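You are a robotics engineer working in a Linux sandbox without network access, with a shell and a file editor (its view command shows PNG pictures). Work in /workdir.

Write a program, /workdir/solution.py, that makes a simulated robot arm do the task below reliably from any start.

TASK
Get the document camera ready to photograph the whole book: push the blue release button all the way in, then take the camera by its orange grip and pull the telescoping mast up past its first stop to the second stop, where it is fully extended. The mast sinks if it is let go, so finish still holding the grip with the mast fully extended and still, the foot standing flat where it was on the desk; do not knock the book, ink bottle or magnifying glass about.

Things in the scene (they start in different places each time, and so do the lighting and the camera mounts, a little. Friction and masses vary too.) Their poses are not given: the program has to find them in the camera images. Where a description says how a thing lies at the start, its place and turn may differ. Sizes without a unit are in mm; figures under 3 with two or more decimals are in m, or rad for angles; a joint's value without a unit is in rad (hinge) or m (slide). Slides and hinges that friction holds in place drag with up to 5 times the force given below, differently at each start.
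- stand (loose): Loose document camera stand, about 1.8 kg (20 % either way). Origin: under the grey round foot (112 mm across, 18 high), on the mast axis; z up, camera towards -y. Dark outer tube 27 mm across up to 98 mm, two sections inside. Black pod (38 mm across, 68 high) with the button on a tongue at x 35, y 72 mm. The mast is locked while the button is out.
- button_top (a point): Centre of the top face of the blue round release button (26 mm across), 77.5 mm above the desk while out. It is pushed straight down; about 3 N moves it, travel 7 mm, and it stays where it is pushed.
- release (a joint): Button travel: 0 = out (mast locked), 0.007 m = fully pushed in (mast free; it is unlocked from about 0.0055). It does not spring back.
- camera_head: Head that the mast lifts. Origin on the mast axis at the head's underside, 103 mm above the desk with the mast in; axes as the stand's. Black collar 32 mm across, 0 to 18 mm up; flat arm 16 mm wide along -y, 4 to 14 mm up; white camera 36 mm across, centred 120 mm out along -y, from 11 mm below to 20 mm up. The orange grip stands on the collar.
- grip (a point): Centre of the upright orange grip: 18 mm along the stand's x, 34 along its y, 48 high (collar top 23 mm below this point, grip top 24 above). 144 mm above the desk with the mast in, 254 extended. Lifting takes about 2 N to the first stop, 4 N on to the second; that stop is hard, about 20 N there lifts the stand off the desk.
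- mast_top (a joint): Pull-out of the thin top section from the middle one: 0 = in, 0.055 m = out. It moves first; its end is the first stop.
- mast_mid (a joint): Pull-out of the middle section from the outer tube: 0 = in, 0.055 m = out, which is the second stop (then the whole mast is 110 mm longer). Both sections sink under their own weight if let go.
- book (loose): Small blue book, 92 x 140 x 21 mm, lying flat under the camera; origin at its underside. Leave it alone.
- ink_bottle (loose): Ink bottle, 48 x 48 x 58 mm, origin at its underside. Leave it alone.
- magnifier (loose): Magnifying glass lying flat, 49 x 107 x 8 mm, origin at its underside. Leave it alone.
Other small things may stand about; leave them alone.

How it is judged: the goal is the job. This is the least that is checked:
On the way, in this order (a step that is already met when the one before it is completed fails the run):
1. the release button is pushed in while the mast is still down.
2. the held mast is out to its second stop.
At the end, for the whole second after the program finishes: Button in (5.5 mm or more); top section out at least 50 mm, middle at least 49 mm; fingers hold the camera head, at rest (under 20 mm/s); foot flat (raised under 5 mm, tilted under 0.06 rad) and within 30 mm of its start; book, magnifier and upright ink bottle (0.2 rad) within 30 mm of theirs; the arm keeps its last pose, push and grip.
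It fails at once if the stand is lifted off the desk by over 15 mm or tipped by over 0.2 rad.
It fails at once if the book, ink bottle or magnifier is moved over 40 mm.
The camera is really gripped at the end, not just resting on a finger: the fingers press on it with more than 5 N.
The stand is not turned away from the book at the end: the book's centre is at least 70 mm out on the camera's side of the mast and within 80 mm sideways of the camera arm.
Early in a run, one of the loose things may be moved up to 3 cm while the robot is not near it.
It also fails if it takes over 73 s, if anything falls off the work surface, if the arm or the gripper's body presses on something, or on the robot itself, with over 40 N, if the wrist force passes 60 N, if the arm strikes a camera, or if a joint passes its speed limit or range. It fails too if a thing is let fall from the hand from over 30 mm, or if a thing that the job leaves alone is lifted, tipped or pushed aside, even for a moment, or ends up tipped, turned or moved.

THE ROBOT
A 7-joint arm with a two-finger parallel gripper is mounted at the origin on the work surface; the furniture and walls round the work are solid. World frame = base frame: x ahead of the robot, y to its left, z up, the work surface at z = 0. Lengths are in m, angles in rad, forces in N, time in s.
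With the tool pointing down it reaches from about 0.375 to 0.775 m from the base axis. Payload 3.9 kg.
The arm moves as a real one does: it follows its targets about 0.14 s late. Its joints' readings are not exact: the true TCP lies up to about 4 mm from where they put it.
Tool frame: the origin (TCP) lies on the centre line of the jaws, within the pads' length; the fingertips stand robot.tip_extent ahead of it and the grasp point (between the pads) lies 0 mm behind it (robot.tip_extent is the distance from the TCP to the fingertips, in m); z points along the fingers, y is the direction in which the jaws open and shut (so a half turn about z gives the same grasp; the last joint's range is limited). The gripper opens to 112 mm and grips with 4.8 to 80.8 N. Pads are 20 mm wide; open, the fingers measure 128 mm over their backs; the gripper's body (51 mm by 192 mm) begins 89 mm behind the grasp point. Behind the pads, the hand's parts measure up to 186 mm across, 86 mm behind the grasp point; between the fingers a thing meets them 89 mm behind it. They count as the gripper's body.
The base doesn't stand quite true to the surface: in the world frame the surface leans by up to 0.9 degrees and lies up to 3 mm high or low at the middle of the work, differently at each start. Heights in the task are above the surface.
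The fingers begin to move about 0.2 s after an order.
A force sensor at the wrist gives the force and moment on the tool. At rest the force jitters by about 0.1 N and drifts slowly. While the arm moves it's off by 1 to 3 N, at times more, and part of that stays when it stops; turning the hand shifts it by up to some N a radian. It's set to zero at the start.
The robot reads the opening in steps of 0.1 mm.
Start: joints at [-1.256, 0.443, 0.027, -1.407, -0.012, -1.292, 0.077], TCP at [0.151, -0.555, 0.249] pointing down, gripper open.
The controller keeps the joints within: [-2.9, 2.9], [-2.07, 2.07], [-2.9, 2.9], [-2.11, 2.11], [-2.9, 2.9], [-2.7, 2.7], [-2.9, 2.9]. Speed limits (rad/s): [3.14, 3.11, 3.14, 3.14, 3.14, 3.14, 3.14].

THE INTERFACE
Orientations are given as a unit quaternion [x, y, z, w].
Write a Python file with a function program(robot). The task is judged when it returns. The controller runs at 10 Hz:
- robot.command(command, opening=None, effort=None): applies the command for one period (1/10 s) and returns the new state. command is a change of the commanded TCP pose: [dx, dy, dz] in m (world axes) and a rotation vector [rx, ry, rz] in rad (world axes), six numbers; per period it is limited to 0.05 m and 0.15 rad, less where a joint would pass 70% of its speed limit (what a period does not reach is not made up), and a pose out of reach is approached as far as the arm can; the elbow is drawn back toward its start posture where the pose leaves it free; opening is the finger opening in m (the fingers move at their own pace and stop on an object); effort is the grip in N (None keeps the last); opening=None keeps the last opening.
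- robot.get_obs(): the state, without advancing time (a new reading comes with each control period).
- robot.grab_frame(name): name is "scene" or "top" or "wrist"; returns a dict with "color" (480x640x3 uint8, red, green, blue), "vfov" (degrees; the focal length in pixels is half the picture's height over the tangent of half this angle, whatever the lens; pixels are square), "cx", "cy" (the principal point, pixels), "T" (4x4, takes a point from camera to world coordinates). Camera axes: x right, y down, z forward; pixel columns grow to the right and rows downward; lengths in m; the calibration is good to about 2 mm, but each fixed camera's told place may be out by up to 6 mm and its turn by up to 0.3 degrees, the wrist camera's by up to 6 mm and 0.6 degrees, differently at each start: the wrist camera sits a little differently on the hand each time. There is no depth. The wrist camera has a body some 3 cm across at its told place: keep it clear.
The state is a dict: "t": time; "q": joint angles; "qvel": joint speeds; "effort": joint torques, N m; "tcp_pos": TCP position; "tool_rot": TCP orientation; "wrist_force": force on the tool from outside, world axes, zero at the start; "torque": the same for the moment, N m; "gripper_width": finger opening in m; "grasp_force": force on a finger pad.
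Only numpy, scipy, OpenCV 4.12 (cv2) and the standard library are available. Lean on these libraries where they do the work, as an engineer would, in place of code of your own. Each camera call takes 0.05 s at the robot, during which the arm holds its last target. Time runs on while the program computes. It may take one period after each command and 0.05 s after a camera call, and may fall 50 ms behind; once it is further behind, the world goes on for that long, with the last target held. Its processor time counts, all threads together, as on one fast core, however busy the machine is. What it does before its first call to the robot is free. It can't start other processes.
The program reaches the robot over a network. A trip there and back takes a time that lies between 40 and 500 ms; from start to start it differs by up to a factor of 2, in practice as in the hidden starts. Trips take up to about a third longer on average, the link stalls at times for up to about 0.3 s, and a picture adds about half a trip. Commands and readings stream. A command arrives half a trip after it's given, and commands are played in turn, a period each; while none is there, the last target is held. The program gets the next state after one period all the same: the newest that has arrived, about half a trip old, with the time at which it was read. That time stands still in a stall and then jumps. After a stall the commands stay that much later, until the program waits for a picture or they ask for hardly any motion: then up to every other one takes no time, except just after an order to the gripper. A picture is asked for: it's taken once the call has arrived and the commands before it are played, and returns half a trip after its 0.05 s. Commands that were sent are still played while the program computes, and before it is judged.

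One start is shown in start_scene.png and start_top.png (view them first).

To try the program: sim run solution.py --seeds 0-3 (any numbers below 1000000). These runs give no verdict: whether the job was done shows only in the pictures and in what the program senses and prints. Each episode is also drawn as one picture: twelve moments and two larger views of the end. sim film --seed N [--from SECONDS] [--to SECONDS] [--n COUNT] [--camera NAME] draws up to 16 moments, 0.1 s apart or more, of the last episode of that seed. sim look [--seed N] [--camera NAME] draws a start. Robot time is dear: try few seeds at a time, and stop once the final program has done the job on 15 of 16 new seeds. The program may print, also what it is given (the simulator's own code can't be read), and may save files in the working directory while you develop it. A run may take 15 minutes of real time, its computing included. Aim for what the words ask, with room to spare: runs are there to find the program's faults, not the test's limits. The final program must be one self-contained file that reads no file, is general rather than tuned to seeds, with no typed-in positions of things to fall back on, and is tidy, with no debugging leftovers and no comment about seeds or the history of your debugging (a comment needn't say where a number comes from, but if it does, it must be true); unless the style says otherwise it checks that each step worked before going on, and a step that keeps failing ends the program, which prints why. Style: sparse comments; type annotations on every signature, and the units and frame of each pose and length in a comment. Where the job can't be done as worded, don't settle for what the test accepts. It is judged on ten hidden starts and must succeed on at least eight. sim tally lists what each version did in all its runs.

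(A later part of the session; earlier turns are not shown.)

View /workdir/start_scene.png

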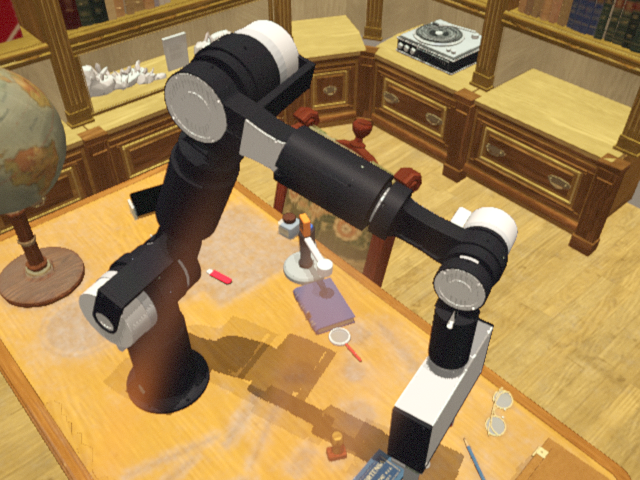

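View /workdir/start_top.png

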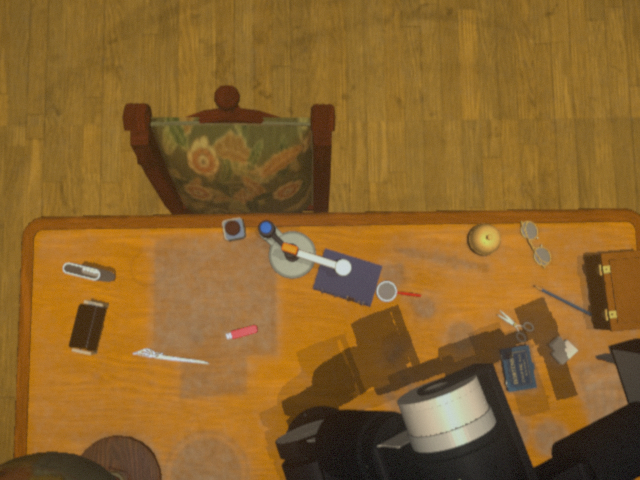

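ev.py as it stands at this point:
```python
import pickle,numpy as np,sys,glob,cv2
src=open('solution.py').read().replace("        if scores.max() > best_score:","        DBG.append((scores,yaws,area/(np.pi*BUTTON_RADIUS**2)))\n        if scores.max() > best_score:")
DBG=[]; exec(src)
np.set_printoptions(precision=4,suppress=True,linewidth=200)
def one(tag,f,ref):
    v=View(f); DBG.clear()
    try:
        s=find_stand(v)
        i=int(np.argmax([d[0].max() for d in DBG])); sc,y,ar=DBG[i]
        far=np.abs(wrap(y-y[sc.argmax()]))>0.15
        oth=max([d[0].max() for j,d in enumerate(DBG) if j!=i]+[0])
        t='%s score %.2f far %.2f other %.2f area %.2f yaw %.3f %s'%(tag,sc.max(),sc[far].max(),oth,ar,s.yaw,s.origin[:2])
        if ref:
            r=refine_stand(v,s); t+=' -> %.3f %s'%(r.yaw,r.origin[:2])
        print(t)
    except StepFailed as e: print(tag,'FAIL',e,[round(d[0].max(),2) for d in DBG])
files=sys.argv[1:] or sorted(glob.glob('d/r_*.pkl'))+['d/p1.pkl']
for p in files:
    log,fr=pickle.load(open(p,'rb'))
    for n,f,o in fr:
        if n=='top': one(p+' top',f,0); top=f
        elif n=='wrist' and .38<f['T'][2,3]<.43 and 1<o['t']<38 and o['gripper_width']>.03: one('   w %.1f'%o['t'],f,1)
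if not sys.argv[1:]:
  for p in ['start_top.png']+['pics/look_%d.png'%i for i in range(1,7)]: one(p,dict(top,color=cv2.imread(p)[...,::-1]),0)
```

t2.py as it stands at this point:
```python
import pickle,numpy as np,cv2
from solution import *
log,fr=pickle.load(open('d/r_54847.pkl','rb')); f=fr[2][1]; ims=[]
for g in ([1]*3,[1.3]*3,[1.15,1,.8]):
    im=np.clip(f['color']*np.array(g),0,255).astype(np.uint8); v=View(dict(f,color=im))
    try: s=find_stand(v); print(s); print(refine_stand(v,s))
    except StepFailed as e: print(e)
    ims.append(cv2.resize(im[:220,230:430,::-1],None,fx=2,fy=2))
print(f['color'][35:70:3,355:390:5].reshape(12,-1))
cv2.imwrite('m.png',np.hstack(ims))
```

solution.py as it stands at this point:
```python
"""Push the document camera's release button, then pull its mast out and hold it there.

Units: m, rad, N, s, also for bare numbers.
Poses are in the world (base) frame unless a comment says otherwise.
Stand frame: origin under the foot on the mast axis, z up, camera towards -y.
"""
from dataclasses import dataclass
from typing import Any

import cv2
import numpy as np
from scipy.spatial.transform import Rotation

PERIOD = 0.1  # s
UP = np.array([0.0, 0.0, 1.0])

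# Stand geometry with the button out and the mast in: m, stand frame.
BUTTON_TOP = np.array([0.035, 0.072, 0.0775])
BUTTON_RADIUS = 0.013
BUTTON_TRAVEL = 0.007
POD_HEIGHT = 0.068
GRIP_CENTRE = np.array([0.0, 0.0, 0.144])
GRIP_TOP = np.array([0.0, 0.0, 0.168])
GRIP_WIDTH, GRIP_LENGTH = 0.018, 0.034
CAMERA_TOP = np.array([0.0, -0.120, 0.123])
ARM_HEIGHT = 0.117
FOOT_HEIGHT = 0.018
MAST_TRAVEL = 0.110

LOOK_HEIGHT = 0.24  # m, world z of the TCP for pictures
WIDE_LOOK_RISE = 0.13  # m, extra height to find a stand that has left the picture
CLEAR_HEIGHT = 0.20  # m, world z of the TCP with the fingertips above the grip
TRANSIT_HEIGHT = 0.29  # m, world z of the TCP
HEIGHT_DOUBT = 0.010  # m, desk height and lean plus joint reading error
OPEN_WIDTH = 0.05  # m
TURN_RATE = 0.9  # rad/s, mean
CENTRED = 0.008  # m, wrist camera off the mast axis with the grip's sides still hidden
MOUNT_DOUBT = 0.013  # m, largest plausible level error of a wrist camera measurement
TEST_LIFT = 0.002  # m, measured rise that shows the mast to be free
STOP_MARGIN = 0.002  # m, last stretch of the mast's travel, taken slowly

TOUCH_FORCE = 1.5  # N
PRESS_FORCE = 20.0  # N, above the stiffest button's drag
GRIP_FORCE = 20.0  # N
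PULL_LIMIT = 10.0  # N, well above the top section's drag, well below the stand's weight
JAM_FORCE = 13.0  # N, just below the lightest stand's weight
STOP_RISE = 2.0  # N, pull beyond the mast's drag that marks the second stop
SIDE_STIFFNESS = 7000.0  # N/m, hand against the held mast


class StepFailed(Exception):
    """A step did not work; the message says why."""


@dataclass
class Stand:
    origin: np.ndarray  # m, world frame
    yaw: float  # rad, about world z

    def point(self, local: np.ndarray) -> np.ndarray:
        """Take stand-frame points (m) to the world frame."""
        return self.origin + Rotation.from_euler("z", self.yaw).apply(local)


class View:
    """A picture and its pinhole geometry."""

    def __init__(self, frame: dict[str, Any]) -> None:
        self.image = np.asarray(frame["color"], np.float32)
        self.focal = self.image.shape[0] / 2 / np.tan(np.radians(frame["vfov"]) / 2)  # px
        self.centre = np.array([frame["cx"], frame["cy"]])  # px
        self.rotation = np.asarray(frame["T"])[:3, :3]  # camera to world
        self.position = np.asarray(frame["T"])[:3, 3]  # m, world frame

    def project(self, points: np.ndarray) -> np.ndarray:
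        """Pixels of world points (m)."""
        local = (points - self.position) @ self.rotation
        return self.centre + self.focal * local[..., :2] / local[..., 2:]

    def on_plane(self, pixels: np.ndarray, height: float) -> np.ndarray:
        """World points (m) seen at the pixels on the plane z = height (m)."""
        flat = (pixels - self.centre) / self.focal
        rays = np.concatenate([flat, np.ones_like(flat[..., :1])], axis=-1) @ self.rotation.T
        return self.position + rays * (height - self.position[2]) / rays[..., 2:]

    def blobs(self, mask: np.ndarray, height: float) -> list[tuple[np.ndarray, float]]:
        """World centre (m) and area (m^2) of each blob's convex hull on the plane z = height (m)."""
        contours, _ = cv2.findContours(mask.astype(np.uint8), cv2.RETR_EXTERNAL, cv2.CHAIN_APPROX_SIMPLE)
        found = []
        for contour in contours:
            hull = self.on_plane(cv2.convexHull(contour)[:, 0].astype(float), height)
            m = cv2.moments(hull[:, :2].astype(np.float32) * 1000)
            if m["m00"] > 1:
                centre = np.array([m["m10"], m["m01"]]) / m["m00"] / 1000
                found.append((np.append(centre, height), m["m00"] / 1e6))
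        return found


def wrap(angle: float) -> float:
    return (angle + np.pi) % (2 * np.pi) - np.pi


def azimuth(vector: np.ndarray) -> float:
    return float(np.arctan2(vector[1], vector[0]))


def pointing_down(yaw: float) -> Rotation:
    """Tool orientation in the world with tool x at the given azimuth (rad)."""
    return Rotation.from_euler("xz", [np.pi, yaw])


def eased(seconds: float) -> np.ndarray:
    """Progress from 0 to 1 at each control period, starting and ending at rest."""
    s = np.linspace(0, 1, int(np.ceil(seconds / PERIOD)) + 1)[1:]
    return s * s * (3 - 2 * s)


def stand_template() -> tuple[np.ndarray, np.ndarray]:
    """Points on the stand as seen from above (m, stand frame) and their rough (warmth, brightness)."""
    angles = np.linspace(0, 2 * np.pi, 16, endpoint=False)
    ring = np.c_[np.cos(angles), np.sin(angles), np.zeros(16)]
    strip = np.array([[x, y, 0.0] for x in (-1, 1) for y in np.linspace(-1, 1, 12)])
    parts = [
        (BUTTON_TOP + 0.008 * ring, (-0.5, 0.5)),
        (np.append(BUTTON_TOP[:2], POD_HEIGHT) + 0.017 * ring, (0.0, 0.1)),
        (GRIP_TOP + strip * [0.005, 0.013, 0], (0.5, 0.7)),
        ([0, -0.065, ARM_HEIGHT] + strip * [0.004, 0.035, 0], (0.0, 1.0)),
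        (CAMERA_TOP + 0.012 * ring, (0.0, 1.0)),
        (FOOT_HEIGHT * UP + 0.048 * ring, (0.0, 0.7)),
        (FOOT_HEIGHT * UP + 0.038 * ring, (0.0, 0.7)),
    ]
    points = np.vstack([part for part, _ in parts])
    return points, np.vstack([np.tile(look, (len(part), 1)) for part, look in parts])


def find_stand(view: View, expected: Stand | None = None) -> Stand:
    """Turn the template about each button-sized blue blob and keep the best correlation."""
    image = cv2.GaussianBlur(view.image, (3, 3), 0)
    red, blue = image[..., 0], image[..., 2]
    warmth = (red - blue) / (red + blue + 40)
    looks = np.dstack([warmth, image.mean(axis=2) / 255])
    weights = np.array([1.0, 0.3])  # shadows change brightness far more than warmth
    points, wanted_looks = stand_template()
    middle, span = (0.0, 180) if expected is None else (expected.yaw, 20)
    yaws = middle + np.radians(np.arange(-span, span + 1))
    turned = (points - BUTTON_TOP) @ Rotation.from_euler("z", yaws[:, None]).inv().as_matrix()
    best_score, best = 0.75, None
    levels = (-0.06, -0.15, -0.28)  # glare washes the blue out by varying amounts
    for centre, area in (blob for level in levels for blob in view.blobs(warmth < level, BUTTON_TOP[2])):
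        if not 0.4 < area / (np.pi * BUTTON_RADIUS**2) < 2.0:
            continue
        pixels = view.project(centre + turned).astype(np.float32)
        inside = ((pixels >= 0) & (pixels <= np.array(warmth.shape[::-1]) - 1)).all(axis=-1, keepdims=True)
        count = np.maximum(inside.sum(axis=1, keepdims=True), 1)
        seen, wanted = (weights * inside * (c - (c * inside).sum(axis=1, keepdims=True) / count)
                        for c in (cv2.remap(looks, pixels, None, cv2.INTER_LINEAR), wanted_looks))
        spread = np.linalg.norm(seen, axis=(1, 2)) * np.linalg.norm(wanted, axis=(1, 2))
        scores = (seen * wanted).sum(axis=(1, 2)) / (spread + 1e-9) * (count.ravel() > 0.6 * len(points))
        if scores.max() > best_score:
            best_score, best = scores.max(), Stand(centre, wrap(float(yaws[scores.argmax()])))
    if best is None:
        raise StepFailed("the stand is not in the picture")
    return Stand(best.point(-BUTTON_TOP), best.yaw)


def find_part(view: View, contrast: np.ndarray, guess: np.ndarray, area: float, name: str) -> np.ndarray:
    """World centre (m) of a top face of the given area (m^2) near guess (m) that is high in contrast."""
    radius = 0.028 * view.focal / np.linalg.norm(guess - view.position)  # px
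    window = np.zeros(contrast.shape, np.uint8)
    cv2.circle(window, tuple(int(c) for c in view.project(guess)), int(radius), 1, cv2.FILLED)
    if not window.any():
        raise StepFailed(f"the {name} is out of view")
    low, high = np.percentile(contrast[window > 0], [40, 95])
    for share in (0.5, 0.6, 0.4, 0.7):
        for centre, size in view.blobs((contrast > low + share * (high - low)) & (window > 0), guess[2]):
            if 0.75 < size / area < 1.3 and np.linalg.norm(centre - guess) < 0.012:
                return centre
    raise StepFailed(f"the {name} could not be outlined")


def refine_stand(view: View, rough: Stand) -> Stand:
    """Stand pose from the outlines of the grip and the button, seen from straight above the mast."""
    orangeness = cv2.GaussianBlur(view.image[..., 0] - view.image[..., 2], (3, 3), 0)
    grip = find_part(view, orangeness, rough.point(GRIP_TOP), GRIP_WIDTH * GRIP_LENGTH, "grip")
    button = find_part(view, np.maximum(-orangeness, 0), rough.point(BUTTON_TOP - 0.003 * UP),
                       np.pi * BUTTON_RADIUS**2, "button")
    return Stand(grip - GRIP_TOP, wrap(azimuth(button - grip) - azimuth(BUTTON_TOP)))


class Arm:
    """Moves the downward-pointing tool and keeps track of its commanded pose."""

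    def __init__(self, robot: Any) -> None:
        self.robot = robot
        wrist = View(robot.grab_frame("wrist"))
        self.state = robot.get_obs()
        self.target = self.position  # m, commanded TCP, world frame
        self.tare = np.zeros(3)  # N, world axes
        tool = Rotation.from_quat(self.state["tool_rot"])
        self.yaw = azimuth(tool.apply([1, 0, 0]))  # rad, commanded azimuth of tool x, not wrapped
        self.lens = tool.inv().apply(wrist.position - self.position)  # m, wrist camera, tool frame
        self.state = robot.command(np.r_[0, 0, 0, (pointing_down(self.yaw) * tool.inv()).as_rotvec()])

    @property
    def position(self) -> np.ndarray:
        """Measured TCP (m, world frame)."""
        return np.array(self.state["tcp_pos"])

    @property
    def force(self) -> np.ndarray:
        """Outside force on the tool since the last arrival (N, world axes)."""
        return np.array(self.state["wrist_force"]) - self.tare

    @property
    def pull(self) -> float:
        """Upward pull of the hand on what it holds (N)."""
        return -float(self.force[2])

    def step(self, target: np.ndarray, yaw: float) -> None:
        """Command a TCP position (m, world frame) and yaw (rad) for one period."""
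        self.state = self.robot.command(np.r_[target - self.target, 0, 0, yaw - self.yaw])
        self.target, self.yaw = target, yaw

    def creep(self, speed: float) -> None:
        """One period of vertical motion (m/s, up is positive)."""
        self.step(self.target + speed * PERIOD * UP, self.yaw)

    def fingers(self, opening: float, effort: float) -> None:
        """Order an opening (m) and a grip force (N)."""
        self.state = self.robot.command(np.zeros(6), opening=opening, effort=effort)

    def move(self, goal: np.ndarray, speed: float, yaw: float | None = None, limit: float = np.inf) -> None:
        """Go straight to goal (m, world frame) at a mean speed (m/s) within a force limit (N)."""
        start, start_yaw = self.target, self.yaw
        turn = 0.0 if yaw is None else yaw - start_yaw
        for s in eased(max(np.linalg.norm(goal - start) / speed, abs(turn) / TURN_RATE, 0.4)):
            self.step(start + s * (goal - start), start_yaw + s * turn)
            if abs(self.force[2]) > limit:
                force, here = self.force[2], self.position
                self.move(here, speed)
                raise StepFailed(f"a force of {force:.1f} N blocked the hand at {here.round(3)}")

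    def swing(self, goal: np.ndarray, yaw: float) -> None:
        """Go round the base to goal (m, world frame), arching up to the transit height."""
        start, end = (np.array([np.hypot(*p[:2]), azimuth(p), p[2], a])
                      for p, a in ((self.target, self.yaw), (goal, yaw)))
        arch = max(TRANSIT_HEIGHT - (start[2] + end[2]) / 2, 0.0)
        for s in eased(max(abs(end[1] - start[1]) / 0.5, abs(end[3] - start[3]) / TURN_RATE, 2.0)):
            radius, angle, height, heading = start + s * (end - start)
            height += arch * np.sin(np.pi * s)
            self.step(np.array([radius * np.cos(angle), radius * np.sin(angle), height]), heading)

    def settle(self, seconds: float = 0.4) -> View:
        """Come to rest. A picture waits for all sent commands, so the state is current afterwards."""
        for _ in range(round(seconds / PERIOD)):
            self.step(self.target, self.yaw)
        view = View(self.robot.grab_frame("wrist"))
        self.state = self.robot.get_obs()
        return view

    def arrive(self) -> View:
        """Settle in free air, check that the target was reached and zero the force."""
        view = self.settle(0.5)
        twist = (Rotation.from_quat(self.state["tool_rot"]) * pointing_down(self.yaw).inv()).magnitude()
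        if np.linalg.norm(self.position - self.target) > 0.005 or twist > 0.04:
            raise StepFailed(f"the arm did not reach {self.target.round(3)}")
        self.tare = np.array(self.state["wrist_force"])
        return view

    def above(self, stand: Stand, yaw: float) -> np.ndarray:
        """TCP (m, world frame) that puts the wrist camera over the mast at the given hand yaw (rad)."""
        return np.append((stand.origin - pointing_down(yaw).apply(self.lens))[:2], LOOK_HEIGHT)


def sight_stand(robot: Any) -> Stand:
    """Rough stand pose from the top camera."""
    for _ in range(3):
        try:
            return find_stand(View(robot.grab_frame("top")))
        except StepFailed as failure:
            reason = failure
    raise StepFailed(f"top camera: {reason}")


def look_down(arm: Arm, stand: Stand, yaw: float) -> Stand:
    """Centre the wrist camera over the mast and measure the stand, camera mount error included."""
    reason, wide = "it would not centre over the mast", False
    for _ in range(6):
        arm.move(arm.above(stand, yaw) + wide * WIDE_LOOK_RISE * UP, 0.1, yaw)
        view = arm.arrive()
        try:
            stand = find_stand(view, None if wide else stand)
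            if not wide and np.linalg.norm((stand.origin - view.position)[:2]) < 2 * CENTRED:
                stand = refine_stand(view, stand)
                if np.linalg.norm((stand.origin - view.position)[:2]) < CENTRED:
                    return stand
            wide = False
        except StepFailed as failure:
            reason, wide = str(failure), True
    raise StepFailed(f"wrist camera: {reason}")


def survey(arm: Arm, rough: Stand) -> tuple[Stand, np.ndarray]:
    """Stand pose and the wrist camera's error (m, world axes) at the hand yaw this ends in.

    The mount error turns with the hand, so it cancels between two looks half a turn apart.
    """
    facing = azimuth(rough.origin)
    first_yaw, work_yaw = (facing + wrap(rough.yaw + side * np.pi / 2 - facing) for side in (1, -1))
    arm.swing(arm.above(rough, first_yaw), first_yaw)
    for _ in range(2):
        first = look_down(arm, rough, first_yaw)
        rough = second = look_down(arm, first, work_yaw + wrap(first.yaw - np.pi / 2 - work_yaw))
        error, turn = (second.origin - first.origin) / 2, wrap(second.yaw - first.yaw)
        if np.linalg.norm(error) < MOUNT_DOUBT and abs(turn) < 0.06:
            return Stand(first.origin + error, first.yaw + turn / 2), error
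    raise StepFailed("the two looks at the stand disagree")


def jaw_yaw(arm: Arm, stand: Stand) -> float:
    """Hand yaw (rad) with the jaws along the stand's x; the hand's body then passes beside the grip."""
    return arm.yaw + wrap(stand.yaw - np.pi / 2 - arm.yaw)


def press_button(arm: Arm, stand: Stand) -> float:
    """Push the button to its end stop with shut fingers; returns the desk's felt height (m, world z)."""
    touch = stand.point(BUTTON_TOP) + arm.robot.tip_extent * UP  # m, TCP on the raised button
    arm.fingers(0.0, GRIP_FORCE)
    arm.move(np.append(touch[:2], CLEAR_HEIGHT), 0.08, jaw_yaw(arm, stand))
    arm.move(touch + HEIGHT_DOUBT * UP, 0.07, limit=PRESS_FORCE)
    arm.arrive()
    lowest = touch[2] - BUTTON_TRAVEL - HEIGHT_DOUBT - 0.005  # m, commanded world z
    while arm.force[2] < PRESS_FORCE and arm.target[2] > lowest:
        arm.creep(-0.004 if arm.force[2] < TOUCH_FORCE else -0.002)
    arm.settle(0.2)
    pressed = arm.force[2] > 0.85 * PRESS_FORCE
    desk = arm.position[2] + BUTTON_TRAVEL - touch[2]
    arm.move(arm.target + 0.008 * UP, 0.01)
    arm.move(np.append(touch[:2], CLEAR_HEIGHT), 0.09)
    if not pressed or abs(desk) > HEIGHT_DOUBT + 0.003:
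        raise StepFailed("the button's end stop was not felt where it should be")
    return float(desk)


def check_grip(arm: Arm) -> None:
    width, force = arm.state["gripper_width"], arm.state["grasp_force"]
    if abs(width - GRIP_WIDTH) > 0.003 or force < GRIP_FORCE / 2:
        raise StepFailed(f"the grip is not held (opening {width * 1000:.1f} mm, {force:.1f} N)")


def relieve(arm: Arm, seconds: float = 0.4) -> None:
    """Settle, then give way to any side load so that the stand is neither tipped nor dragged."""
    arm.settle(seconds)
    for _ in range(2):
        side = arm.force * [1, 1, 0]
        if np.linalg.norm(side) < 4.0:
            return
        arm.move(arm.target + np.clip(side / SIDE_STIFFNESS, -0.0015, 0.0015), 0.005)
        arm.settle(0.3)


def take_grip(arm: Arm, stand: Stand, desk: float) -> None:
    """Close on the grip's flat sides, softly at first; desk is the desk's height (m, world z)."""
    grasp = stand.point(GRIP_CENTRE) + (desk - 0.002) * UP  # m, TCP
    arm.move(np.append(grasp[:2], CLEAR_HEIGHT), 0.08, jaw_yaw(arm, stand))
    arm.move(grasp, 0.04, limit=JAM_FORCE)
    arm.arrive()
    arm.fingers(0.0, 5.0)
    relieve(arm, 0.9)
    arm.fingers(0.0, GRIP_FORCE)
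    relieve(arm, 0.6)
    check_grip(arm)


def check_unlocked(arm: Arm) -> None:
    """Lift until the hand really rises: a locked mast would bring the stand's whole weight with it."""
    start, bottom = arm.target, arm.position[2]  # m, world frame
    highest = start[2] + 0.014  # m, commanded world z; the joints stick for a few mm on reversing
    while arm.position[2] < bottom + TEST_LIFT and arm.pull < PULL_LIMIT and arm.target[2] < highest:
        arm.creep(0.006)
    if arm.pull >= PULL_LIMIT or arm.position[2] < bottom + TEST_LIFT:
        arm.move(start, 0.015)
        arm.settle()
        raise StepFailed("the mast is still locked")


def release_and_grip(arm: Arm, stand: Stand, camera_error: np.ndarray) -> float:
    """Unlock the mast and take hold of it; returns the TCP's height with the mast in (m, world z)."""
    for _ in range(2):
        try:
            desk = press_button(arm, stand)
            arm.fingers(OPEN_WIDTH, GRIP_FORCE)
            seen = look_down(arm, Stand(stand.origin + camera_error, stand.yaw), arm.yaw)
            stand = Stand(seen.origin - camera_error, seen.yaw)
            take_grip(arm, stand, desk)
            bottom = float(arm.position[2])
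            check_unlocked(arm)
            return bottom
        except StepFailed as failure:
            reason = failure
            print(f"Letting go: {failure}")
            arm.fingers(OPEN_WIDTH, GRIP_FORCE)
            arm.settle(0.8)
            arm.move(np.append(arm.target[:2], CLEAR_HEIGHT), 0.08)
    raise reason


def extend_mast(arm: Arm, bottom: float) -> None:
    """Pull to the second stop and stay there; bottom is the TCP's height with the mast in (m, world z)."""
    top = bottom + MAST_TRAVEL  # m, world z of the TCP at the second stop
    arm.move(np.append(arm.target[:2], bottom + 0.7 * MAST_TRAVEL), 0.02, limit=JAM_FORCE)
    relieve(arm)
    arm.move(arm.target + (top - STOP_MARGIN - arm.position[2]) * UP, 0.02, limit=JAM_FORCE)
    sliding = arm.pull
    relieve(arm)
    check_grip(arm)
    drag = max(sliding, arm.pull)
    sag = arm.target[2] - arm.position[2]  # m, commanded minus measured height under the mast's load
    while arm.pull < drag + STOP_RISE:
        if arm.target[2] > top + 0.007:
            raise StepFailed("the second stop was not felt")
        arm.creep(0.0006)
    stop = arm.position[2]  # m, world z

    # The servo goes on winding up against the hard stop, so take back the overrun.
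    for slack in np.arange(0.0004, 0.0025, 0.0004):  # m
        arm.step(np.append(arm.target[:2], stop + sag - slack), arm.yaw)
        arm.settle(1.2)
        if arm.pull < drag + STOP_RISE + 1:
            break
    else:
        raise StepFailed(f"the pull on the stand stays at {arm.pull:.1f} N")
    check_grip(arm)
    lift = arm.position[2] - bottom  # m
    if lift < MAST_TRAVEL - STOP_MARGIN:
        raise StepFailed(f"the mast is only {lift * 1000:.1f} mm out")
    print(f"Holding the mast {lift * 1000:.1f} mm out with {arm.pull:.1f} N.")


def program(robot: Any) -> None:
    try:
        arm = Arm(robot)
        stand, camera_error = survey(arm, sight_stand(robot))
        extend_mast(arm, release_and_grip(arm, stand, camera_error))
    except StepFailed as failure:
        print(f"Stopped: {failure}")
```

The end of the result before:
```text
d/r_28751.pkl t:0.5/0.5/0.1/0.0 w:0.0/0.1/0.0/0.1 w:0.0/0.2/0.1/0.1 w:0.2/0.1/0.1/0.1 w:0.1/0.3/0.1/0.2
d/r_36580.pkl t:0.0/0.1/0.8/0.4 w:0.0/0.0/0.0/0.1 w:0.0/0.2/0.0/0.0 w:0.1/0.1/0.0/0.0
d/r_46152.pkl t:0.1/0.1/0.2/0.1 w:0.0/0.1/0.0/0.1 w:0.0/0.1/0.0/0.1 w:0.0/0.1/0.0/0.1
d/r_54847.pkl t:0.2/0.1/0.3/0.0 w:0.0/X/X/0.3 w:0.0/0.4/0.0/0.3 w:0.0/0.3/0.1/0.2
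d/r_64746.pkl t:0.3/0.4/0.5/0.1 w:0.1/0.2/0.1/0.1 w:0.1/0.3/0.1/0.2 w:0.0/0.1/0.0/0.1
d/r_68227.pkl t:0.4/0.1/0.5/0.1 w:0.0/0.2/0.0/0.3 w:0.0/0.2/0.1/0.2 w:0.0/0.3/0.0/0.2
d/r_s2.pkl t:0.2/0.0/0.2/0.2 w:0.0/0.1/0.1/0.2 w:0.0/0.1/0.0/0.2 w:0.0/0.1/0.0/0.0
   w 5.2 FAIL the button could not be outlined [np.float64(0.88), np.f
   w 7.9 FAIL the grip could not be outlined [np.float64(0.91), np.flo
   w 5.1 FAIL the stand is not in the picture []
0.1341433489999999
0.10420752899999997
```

```bash
cd /workdir; python3 t2.py | head -6; python3 ev.py d/r_54847.pkl d/r_46152.pkl d/r_64746.pkl; python3 - <<'E'
import pickle,numpy as np,cv2
src=open('solution.py').read().replace("        if scores.max() > best_score:","        print(centre.round(3),round(area/(np.pi*BUTTON_RADIUS**2),2),scores.max().round(2),yaws[scores.argmax()].round(2),count.ravel()[scores.argmax()],scores[182].round(2))\n        if scores.max() > best_score:")
exec(src)
log,fr=pickle.load(open('d/r_54847.pkl','rb')); f=fr[2][1]
for g in (1,1.3):
    print(find_stand(View(dict(f,color=np.clip(f['color']*g,0,255)))))
E
```

```text
Stand(origin=array([0.41380425, 0.09038998, 0.        ]), yaw=0.03490658503988664)
Stand(origin=array([0.41501316, 0.09302736, 0.        ]), yaw=0.03630670082520027)
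Stand(origin=array([0.37002175, 0.1881617 , 0.        ]), yaw=-1.4311699866353502)
the grip could not be outlined
Stand(origin=array([0.37006944, 0.18824778, 0.        ]), yaw=-1.4311699866353502)
the grip could not be outlined
d/r_54847.pkl top score 0.98 far 0.78 other 0.98 area 1.11 yaw 0.017 [0.4121 0.0938]
   w 5.2 score 0.95 far 0.94 other 0.95 area 1.02 yaw 0.035 [0.4138 0.0904] -> 0.036 [0.415 0.093]
   w 9.5 score 0.94 far 0.77 other 0.94 area 1.02 yaw 0.017 [0.4154 0.0907] -> 0.034 [0.4173 0.0921]
   w 23.7 score 0.95 far 0.75 other 0.95 area 0.96 yaw 0.017 [0.415  0.0897] -> 0.036 [0.4175 0.0921]
d/r_46152.pkl top score 0.95 far 0.78 other 0.95 area 0.98 yaw 0.000 [0.4543 0.1832]
   w 5.1 FAIL the stand is not in the picture []
   w 9.4 score 0.98 far 0.91 other 0.98 area 1.08 yaw 0.017 [0.4533 0.1815] -> 0.018 [0.4538 0.1825]
   w 13.7 score 0.97 far 0.81 other 0.97 area 1.05 yaw -0.017 [0.4502 0.1864] -> 0.015 [0.4525 0.1853]
   w 28.0 score 0.97 far 0.81 other 0.97 area 1.06 yaw 0.000 [0.4512 0.1849] -> 0.014 [0.4526 0.1853]
d/r_64746.pkl top score 0.96 far 0.78 other 0.96 area 1.10 yaw -0.244 [0.4554 0.1728]
   w 5.2 FAIL the button could not be outlined [np.float64(0.88), np.float64(0.88), np.float64(0.88)]
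   w 6.6 score 0.97 far 0.90 other 0.97 area 1.08 yaw -0.209 [0.45   0.1676] -> -0.230 [0.4485 0.1684]
   w 11.0 score 0.96 far 0.82 other 0.96 area 1.12 yaw -0.209 [0.4557 0.171 ] -> -0.223 [0.454  0.1706]
   w 25.3 score 0.97 far 0.80 other 0.97 area 1.04 yaw -0.244 [0.4528 0.1719] -> -0.223 [0.4541 0.1707]
[ 0.437 -0.03   0.078] 1.47 0.64 -2.78 128 0.21
[0.446 0.164 0.078] 1.02 0.95 0.03 128 0.95
[0.446 0.164 0.078] 0.97 0.95 0.03 128 0.95
[0.446 0.164 0.078] 0.89 0.95 0.03 128 0.95
Stand(origin=array([0.41380425, 0.09038998, 0.        ]), yaw=0.03490658503988664)
[ 0.437 -0.029  0.078] 1.47 0.66 -2.74 128 0.29
[0.446 0.164 0.078] 1.03 0.93 -1.43 79 0.89
[0.446 0.164 0.078] 0.97 0.93 -1.43 79 0.89
Stand(origin=array([0.37001599, 0.18816233, 0.        ]), yaw=-1.4311699866353502)
```

```bash
cd /workdir; sim run solution.py --seeds 100-107
```

```text
seed 100: ran (46.68 s)
  peaks (forces smoothed over 0.04 s; joint_speed as a share of its limit): {'wrist_N': 23.7, 'joint_speed': 0.45}
  printed:
    Holding the mast 110.0 mm out with 1.6 N.
seed 101: ran (50.03 s)
  peaks (forces smoothed over 0.04 s; joint_speed as a share of its limit): {'wrist_N': 29.73, 'joint_speed': 0.45}
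  printed:
    Holding the mast 109.8 mm out with 1.0 N.
seed 102: ran (48.18 s)
  peaks (forces smoothed over 0.04 s; joint_speed as a share of its limit): {'wrist_N': 27.11, 'joint_speed': 0.46}
  printed:
    Holding the mast 110.0 mm out with 7.7 N.
seed 103: ran (50.06 s)
  peaks (forces smoothed over 0.04 s; joint_speed as a share of its limit): {'wrist_N': 29.25, 'joint_speed': 0.43}
  printed:
    Holding the mast 109.5 mm out with 1.2 N.
seed 104: ran (49.56 s)
  peaks (forces smoothed over 0.04 s; joint_speed as a share of its limit): {'wrist_N': 27.39, 'joint_speed': 0.45}
  printed:
    Holding the mast 110.1 mm out with 1.4 N.
seed 105: ran (49.08 s)
  peaks (forces smoothed over 0.04 s; joint_speed as a share of its limit): {'wrist_N': 29.95, 'joint_speed': 0.45}
  printed:
    Holding the mast 109.6 mm out with 1.2 N.
seed 106: ran (46.96 s)
  peaks (forces smoothed over 0.04 s; joint_speed as a share of its limit): {'wrist_N': 28.48, 'joint_speed': 0.46}
  printed:
    Holding the mast 110.1 mm out with 4.9 N.
seed 107: ran (43.75 s)
  peaks (forces smoothed over 0.04 s; joint_speed as a share of its limit): {'wrist_N': 26.21, 'joint_speed': 0.45}
  printed:
    Holding the mast 109.5 mm out with 1.4 N.
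seed 100 drawn, picture: /workdir/pics/film_22_100.png
seed 101 drawn, picture: /workdir/pics/film_22_101.png
seed 102 drawn, picture: /workdir/pics/film_22_102.png
seed 103 drawn, picture: /workdir/pics/film_22_103.png
seed 104 drawn, picture: /workdir/pics/film_22_104.png
seed 105 drawn, picture: /workdir/pics/film_22_105.png
seed 106 drawn, picture: /workdir/pics/film_22_106.png
seed 107 drawn, picture: /workdir/pics/film_22_107.png
8 run
```

```bash
cd /workdir; sim run solution.py --seeds 108-115 | grep -v drawn; sim tally; python3 - <<'E'
import cv2,numpy as np,glob
for k,rg in enumerate((range(100,108),range(108,116))):
    rows=[]
    for s in rg:
        im=cv2.imread(sorted(glob.glob(f'pics/film_*_{s}.png'))[-1])
        a=cv2.resize(im[70:180,100:210],(300,300),interpolation=cv2.INTER_CUBIC); b=cv2.resize(im[520:630,1000:1110],(300,300),interpolation=cv2.INTER_CUBIC)
        w=im[675:1015,100:440]; t=cv2.resize(w,(300,300)); cv2.putText(a,str(s),(5,25),0,.8,(255,255,255),2)
        rows.append(np.hstack([a,b,t]))
    cv2.imwrite(f'v{k}.png',np.vstack([np.hstack(rows[i:i+2]) for i in range(0,8,2)]))
E
```

View /workdir/v0.png

View /workdir/v1.png

```text
seed 108: ran (46.26 s)
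  peaks (forces smoothed over 0.04 s; joint_speed as a share of its limit): {'wrist_N': 28.32, 'joint_speed': 0.45}
  printed:
    Holding the mast 109.1 mm out with 1.4 N.
seed 109: ran (49.19 s)
  peaks (forces smoothed over 0.04 s; joint_speed as a share of its limit): {'wrist_N': 28.49, 'joint_speed': 0.42}
  printed:
    Holding the mast 110.1 mm out with 2.2 N.
seed 110: ran (49.92 s, 0.05 s of it while the program computed)
  peaks (forces smoothed over 0.04 s; joint_speed as a share of its limit): {'wrist_N': 27.36, 'joint_speed': 0.44}
  printed:
    Holding the mast 109.7 mm out with 1.7 N.
seed 111: ran (48.61 s)
  peaks (forces smoothed over 0.04 s; joint_speed as a share of its limit): {'wrist_N': 26.85, 'joint_speed': 0.45}
  printed:
    Holding the mast 110.0 mm out with 1.2 N.
seed 112: ran (48.5 s)
  peaks (forces smoothed over 0.04 s; joint_speed as a share of its limit): {'wrist_N': 27.85, 'joint_speed': 0.45}
  printed:
    Holding the mast 109.7 mm out with 1.1 N.
seed 113: ran (48.78 s)
  peaks (forces smoothed over 0.04 s; joint_speed as a share of its limit): {'wrist_N': 25.66, 'joint_speed': 0.46}
  printed:
    Holding the mast 109.7 mm out with 1.4 N.
seed 114: ran (47.47 s)
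  peaks (forces smoothed over 0.04 s; joint_speed as a share of its limit): {'wrist_N': 26.76, 'joint_speed': 0.46}
  printed:
    Holding the mast 109.7 mm out with 0.9 N.
seed 115: ran (43.35 s)
  peaks (forces smoothed over 0.04 s; joint_speed as a share of its limit): {'wrist_N': 25.72, 'joint_speed': 0.46}
  printed:
    Holding the mast 109.8 mm out with 7.4 N.
8 run
version 1, probe.py: 1 runs, on seeds 1; peak wrist force 0 N, highest fall 0 mm, largest shift of a thing to be left alone 0 mm
version 2, probe.py: 1 runs, on seeds 1; peak wrist force 1 N, highest fall 0 mm, largest shift of a thing to be left alone 0 mm
version 3, dbg.py: 1 runs, on seeds 1; peak wrist force 23 N, highest fall 0 mm, largest shift of a thing to be left alone 1 mm
version 4, dbg.py: 3 runs, on seeds 0,2-3; peak wrist force 30 N, highest fall 0 mm, largest shift of a thing to be left alone 1 mm
version 5, dbg.py: 1 runs, on seeds 3; peak wrist force 1 N, highest fall 0 mm, largest shift of a thing to be left alone 0 mm
version 6, dbg.py: 4 runs, on seeds 3-6; peak wrist force 30 N, highest fall 0 mm, largest shift of a thing to be left alone 2 mm
version 7, dbg.py: 2 runs, on seeds 6-7; peak wrist force 27 N, highest fall 0 mm, largest shift of a thing to be left alone 1 mm
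version 8, dbg.py: 1 runs, on seeds 8; peak wrist force 27 N, highest fall 0 mm, largest shift of a thing to be left alone 1 mm
version 9, solution.py as it stands: 16 runs, on seeds 100-115; peak wrist force 30 N, highest fall 0 mm, largest shift of a thing to be left alone 1 mm
```

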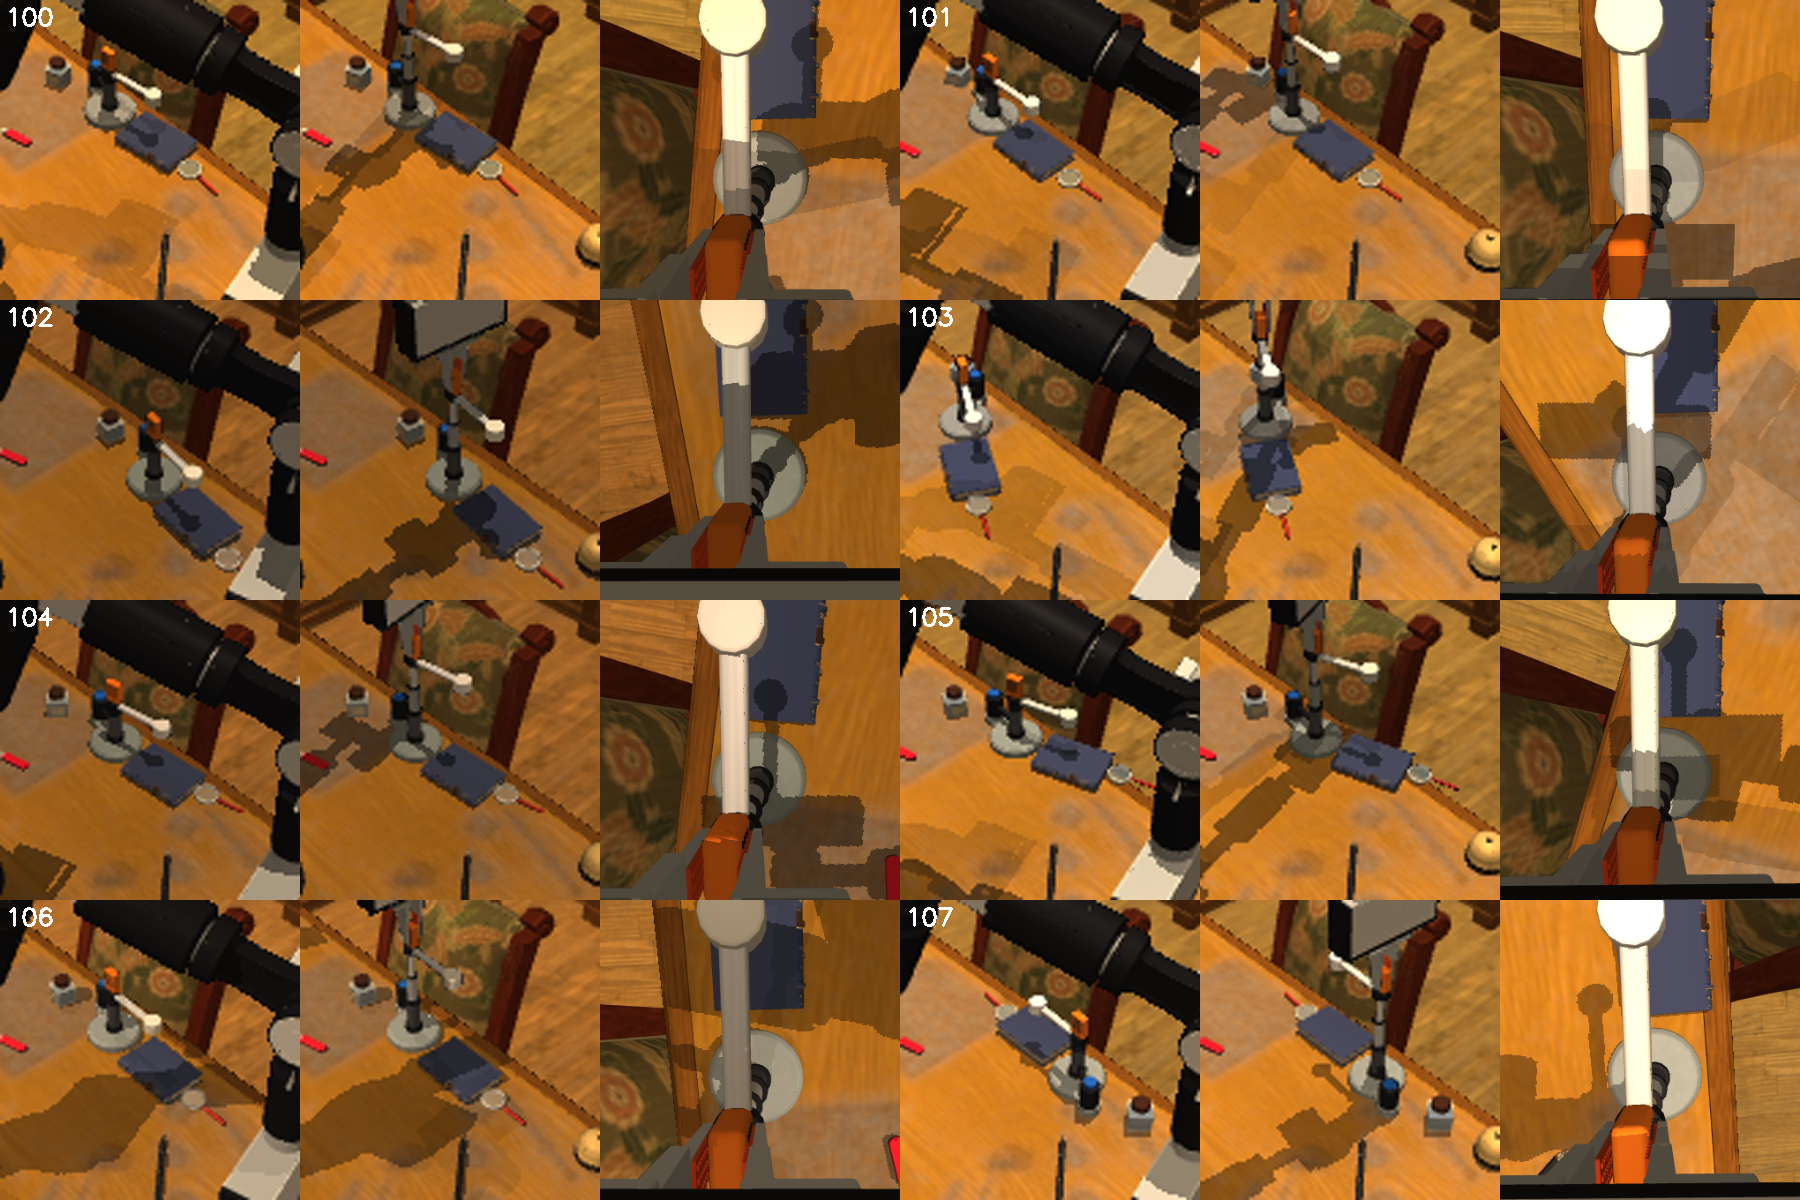

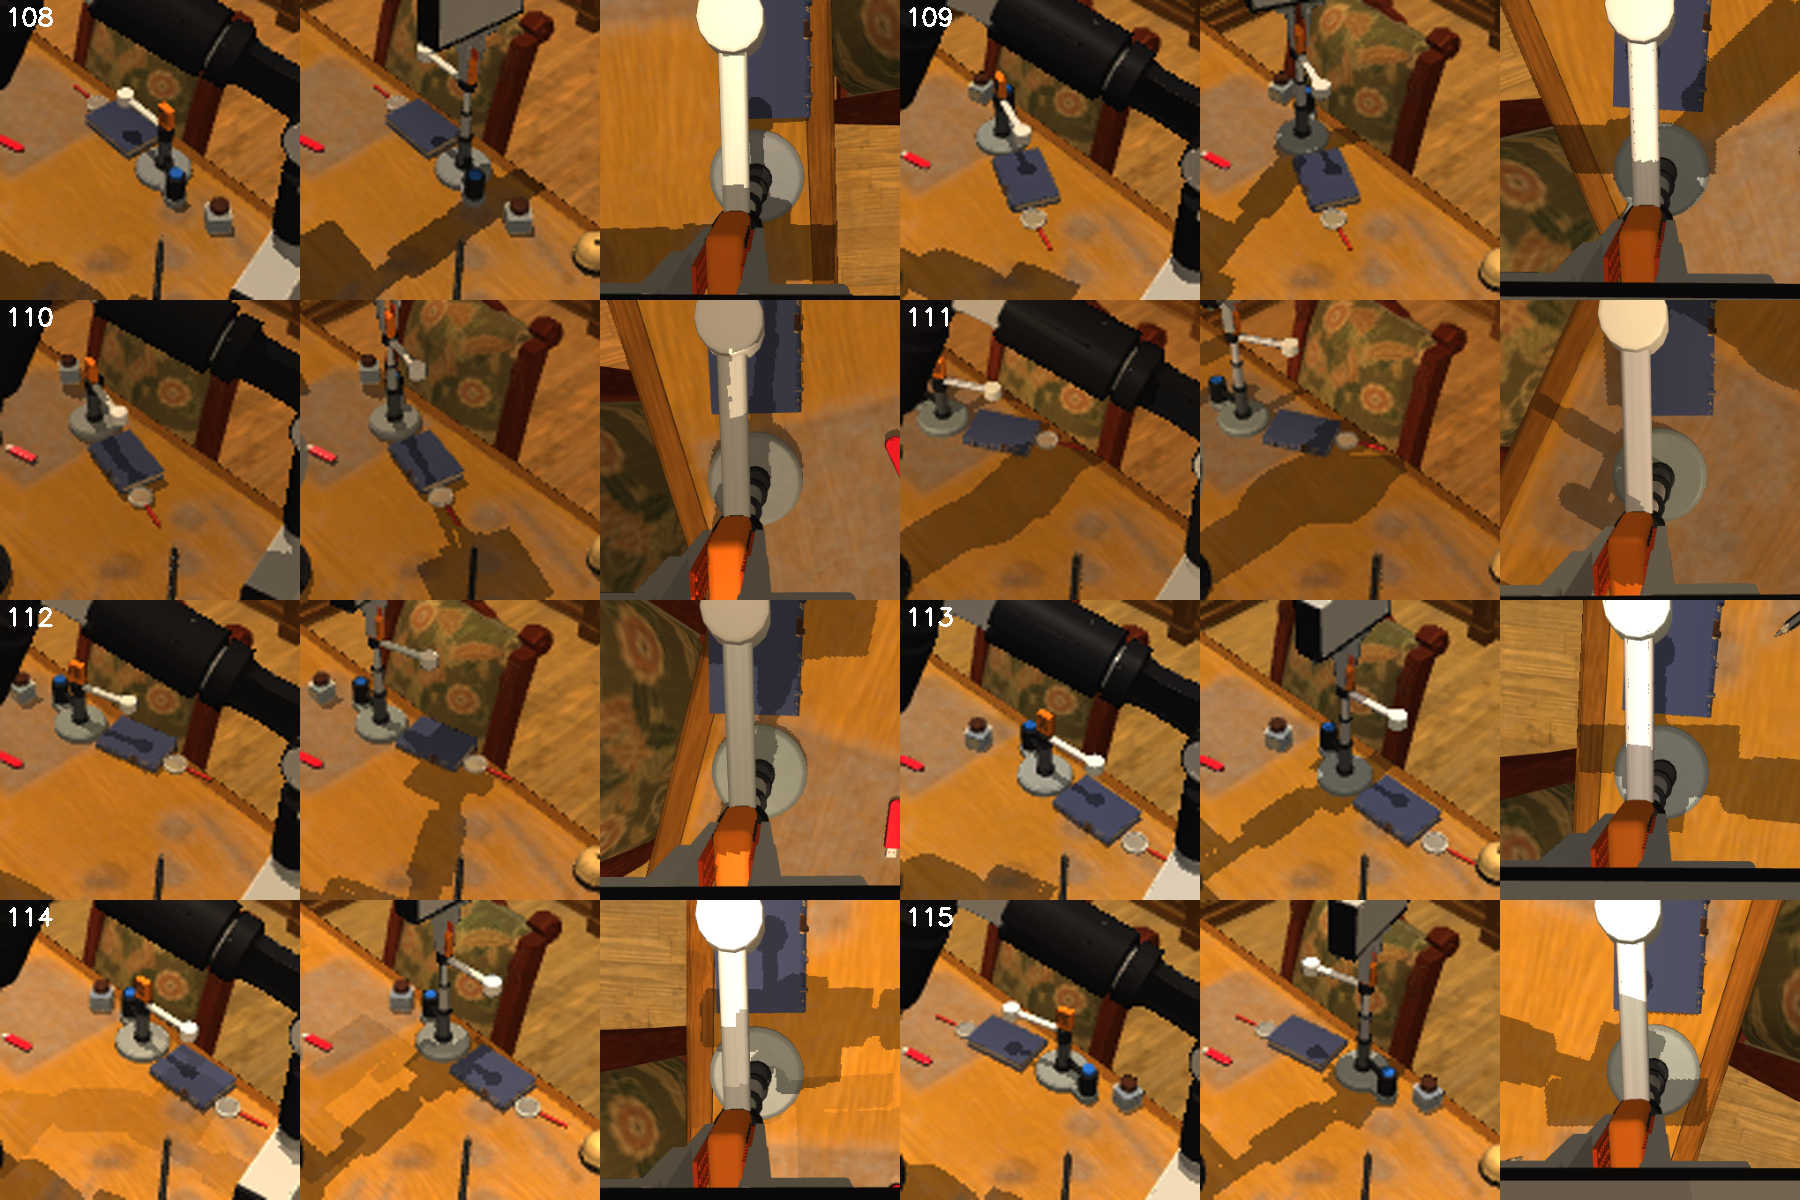

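```bash
cd /workdir; for s in 103 107 108 115 $(seq 200 249); do echo $s $(sim look --seed $s --camera top | cut -d' ' -f2); done > looks.txt; cat > sv.py <<'E'
import pickle,numpy as np,cv2
from solution import *
top=pickle.load(open('d/p1.pkl','rb'))[1][0][1]
sift=cv2.SIFT_create(contrastThreshold=.015); g=lambda im:cv2.cvtColor(im,cv2.COLOR_RGB2GRAY)
m=np.zeros((480,640),np.uint8); m[200:370]=1; m[200:290,150:400]=0; m[370:,:260]=1
k0,d0=sift.detectAndCompute(g(top['color']),m)
for l in open('looks.txt'):
    s,p=l.split(); im=cv2.imread(p)[...,::-1].copy(); k,d=sift.detectAndCompute(g(im),None)
    mm=[a for a,b in cv2.BFMatcher().knnMatch(d0,d,2) if a.distance<.75*b.distance]
    H,_=cv2.estimateAffine2D(np.float32([k[a.trainIdx].pt for a in mm]),np.float32([k0[a.queryIdx].pt for a in mm]))
    try: st=find_stand(View(dict(top,color=cv2.warpAffine(im,H,(640,480)))))
    except StepFailed: print(s,'FAIL'); continue
    fa=azimuth(st.origin); rel=[wrap(st.yaw+x*np.pi/2-fa) for x in (1,-1)]
    print(s,st.origin[:2].round(3),'yaw %.2f maxrel %.2f r %.3f rbtn %.3f'%(st.yaw,max(np.abs(rel)),np.hypot(*st.origin[:2]),np.hypot(*st.point(BUTTON_TOP)[:2])))
E
python3 sv.py
```

```text
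103 [0.398 0.174] yaw -0.51 maxrel 2.49 r 0.434 rbtn 0.513
107 [ 0.441 -0.105] yaw 3.05 maxrel 1.72 r 0.453 rbtn 0.436
108 [ 0.44  -0.066] yaw 3.09 maxrel 1.67 r 0.445 rbtn 0.424
115 [ 0.45  -0.035] yaw -2.84 maxrel 1.95 r 0.451 rbtn 0.452
200 [ 0.444 -0.078] yaw -3.02 maxrel 1.87 r 0.451 rbtn 0.445
201 [0.453 0.068] yaw 0.12 maxrel 1.60 r 0.458 rbtn 0.500
202 [0.435 0.052] yaw 0.33 maxrel 1.78 r 0.438 rbtn 0.463
203 [0.436 0.193] yaw -0.28 maxrel 2.27 r 0.477 rbtn 0.551
204 [0.452 0.067] yaw -2.88 maxrel 1.69 r 0.456 rbtn 0.437
205 [0.452 0.013] yaw -2.88 maxrel 1.80 r 0.452 rbtn 0.441
206 [ 0.426 -0.015] yaw -0.09 maxrel 1.62 r 0.426 rbtn 0.470
207 [0.433 0.1  ] yaw 0.00 maxrel 1.80 r 0.444 rbtn 0.498
208 [0.409 0.234] yaw -0.26 maxrel 2.35 r 0.471 rbtn 0.548
209 [0.426 0.047] yaw -0.28 maxrel 1.96 r 0.428 rbtn 0.491
210 [0.428 0.222] yaw 0.17 maxrel 1.87 r 0.482 rbtn 0.541
211 [0.425 0.051] yaw 0.03 maxrel 1.65 r 0.428 rbtn 0.474
212 [ 0.454 -0.064] yaw -2.84 maxrel 2.01 r 0.459 rbtn 0.464
213 [0.426 0.11 ] yaw -0.37 maxrel 2.19 r 0.440 rbtn 0.512
214 [0.423 0.186] yaw -0.28 maxrel 2.26 r 0.462 rbtn 0.536
215 [ 0.427 -0.066] yaw -0.40 maxrel 1.82 r 0.432 rbtn 0.487
216 [0.443 0.07 ] yaw 0.00 maxrel 1.73 r 0.449 rbtn 0.499
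217 [0.446 0.2  ] yaw 0.35 maxrel 1.64 r 0.489 rbtn 0.534
218 [ 0.426 -0.116] yaw -2.74 maxrel 2.24 r 0.441 rbtn 0.465
219 [ 0.451 -0.049] yaw 0.17 maxrel 1.85 r 0.453 rbtn 0.474
220 [ 0.449 -0.022] yaw 0.30 maxrel 1.92 r 0.449 rbtn 0.465
221 [ 0.437 -0.003] yaw 0.12 maxrel 1.70 r 0.437 rbtn 0.469
222 [ 0.445 -0.042] yaw -0.16 maxrel 1.63 r 0.447 rbtn 0.491
223 [0.452 0.005] yaw -0.31 maxrel 1.89 r 0.452 rbtn 0.511
224 [ 0.443 -0.044] yaw 0.23 maxrel 1.90 r 0.445 rbtn 0.462
225 [0.445 0.128] yaw -0.07 maxrel 1.92 r 0.463 rbtn 0.524
226 [0.459 0.093] yaw 0.05 maxrel 1.72 r 0.469 rbtn 0.518
227 [0.451 0.108] yaw 0.26 maxrel 1.60 r 0.464 rbtn 0.502
228 [0.444 0.059] yaw -0.14 maxrel 1.84 r 0.448 rbtn 0.505
229 [0.442 0.223] yaw 0.26 maxrel 1.78 r 0.495 rbtn 0.548
230 [0.427 0.073] yaw 0.35 maxrel 1.75 r 0.434 rbtn 0.462
231 [0.444 0.129] yaw 0.19 maxrel 1.66 r 0.462 rbtn 0.508
232 [0.459 0.164] yaw 0.00 maxrel 1.91 r 0.487 rbtn 0.547
233 [ 0.445 -0.116] yaw -3.09 maxrel 1.88 r 0.460 rbtn 0.455
234 [0.435 0.127] yaw 0.31 maxrel 1.60 r 0.453 rbtn 0.492
235 [ 0.424 -0.09 ] yaw -3.02 maxrel 1.90 r 0.433 rbtn 0.431
236 [0.442 0.02 ] yaw -0.07 maxrel 1.69 r 0.443 rbtn 0.490
237 [0.43  0.069] yaw 0.12 maxrel 1.61 r 0.436 rbtn 0.479
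238 [0.441 0.078] yaw -0.03 maxrel 1.78 r 0.447 rbtn 0.501
239 [ 0.441 -0.005] yaw 0.31 maxrel 1.90 r 0.441 rbtn 0.458
240 [ 0.438 -0.012] yaw 0.30 maxrel 1.90 r 0.438 rbtn 0.455
241 [0.42  0.235] yaw 0.19 maxrel 1.89 r 0.481 rbtn 0.540
242 [0.38  0.294] yaw 0.21 maxrel 2.02 r 0.480 rbtn 0.545
243 [0.413 0.296] yaw 0.10 maxrel 2.09 r 0.508 rbtn 0.576
244 [0.442 0.054] yaw 0.07 maxrel 1.62 r 0.445 rbtn 0.489
245 [0.424 0.013] yaw 0.03 maxrel 1.58 r 0.425 rbtn 0.465
246 [ 0.434 -0.136] yaw -2.88 maxrel 2.14 r 0.455 rbtn 0.470
247 [ 0.427 -0.028] yaw -2.67 maxrel 2.11 r 0.428 rbtn 0.442
248 [0.36  0.243] yaw -0.16 maxrel 2.32 r 0.434 rbtn 0.510
249 [ 0.432 -0.023] yaw 0.09 maxrel 1.71 r 0.432 rbtn 0.463
```

```bash
cd /workdir; sim tally | tail -1; rm -rf a.py t.py t2.py st.py sv.py sm.py ev.py pl.py mk.py dbg.py probe.py hook.txt looks.txt m.png m2.png v0.png v1.png d __pycache__; ls
```

```text
version 9, solution.py as it stands: 16 runs, on seeds 100-115; peak wrist force 30 N, highest fall 0 mm, largest shift of a thing to be left alone 1 mm
pics
solution.py
start_scene.png
start_top.png
```

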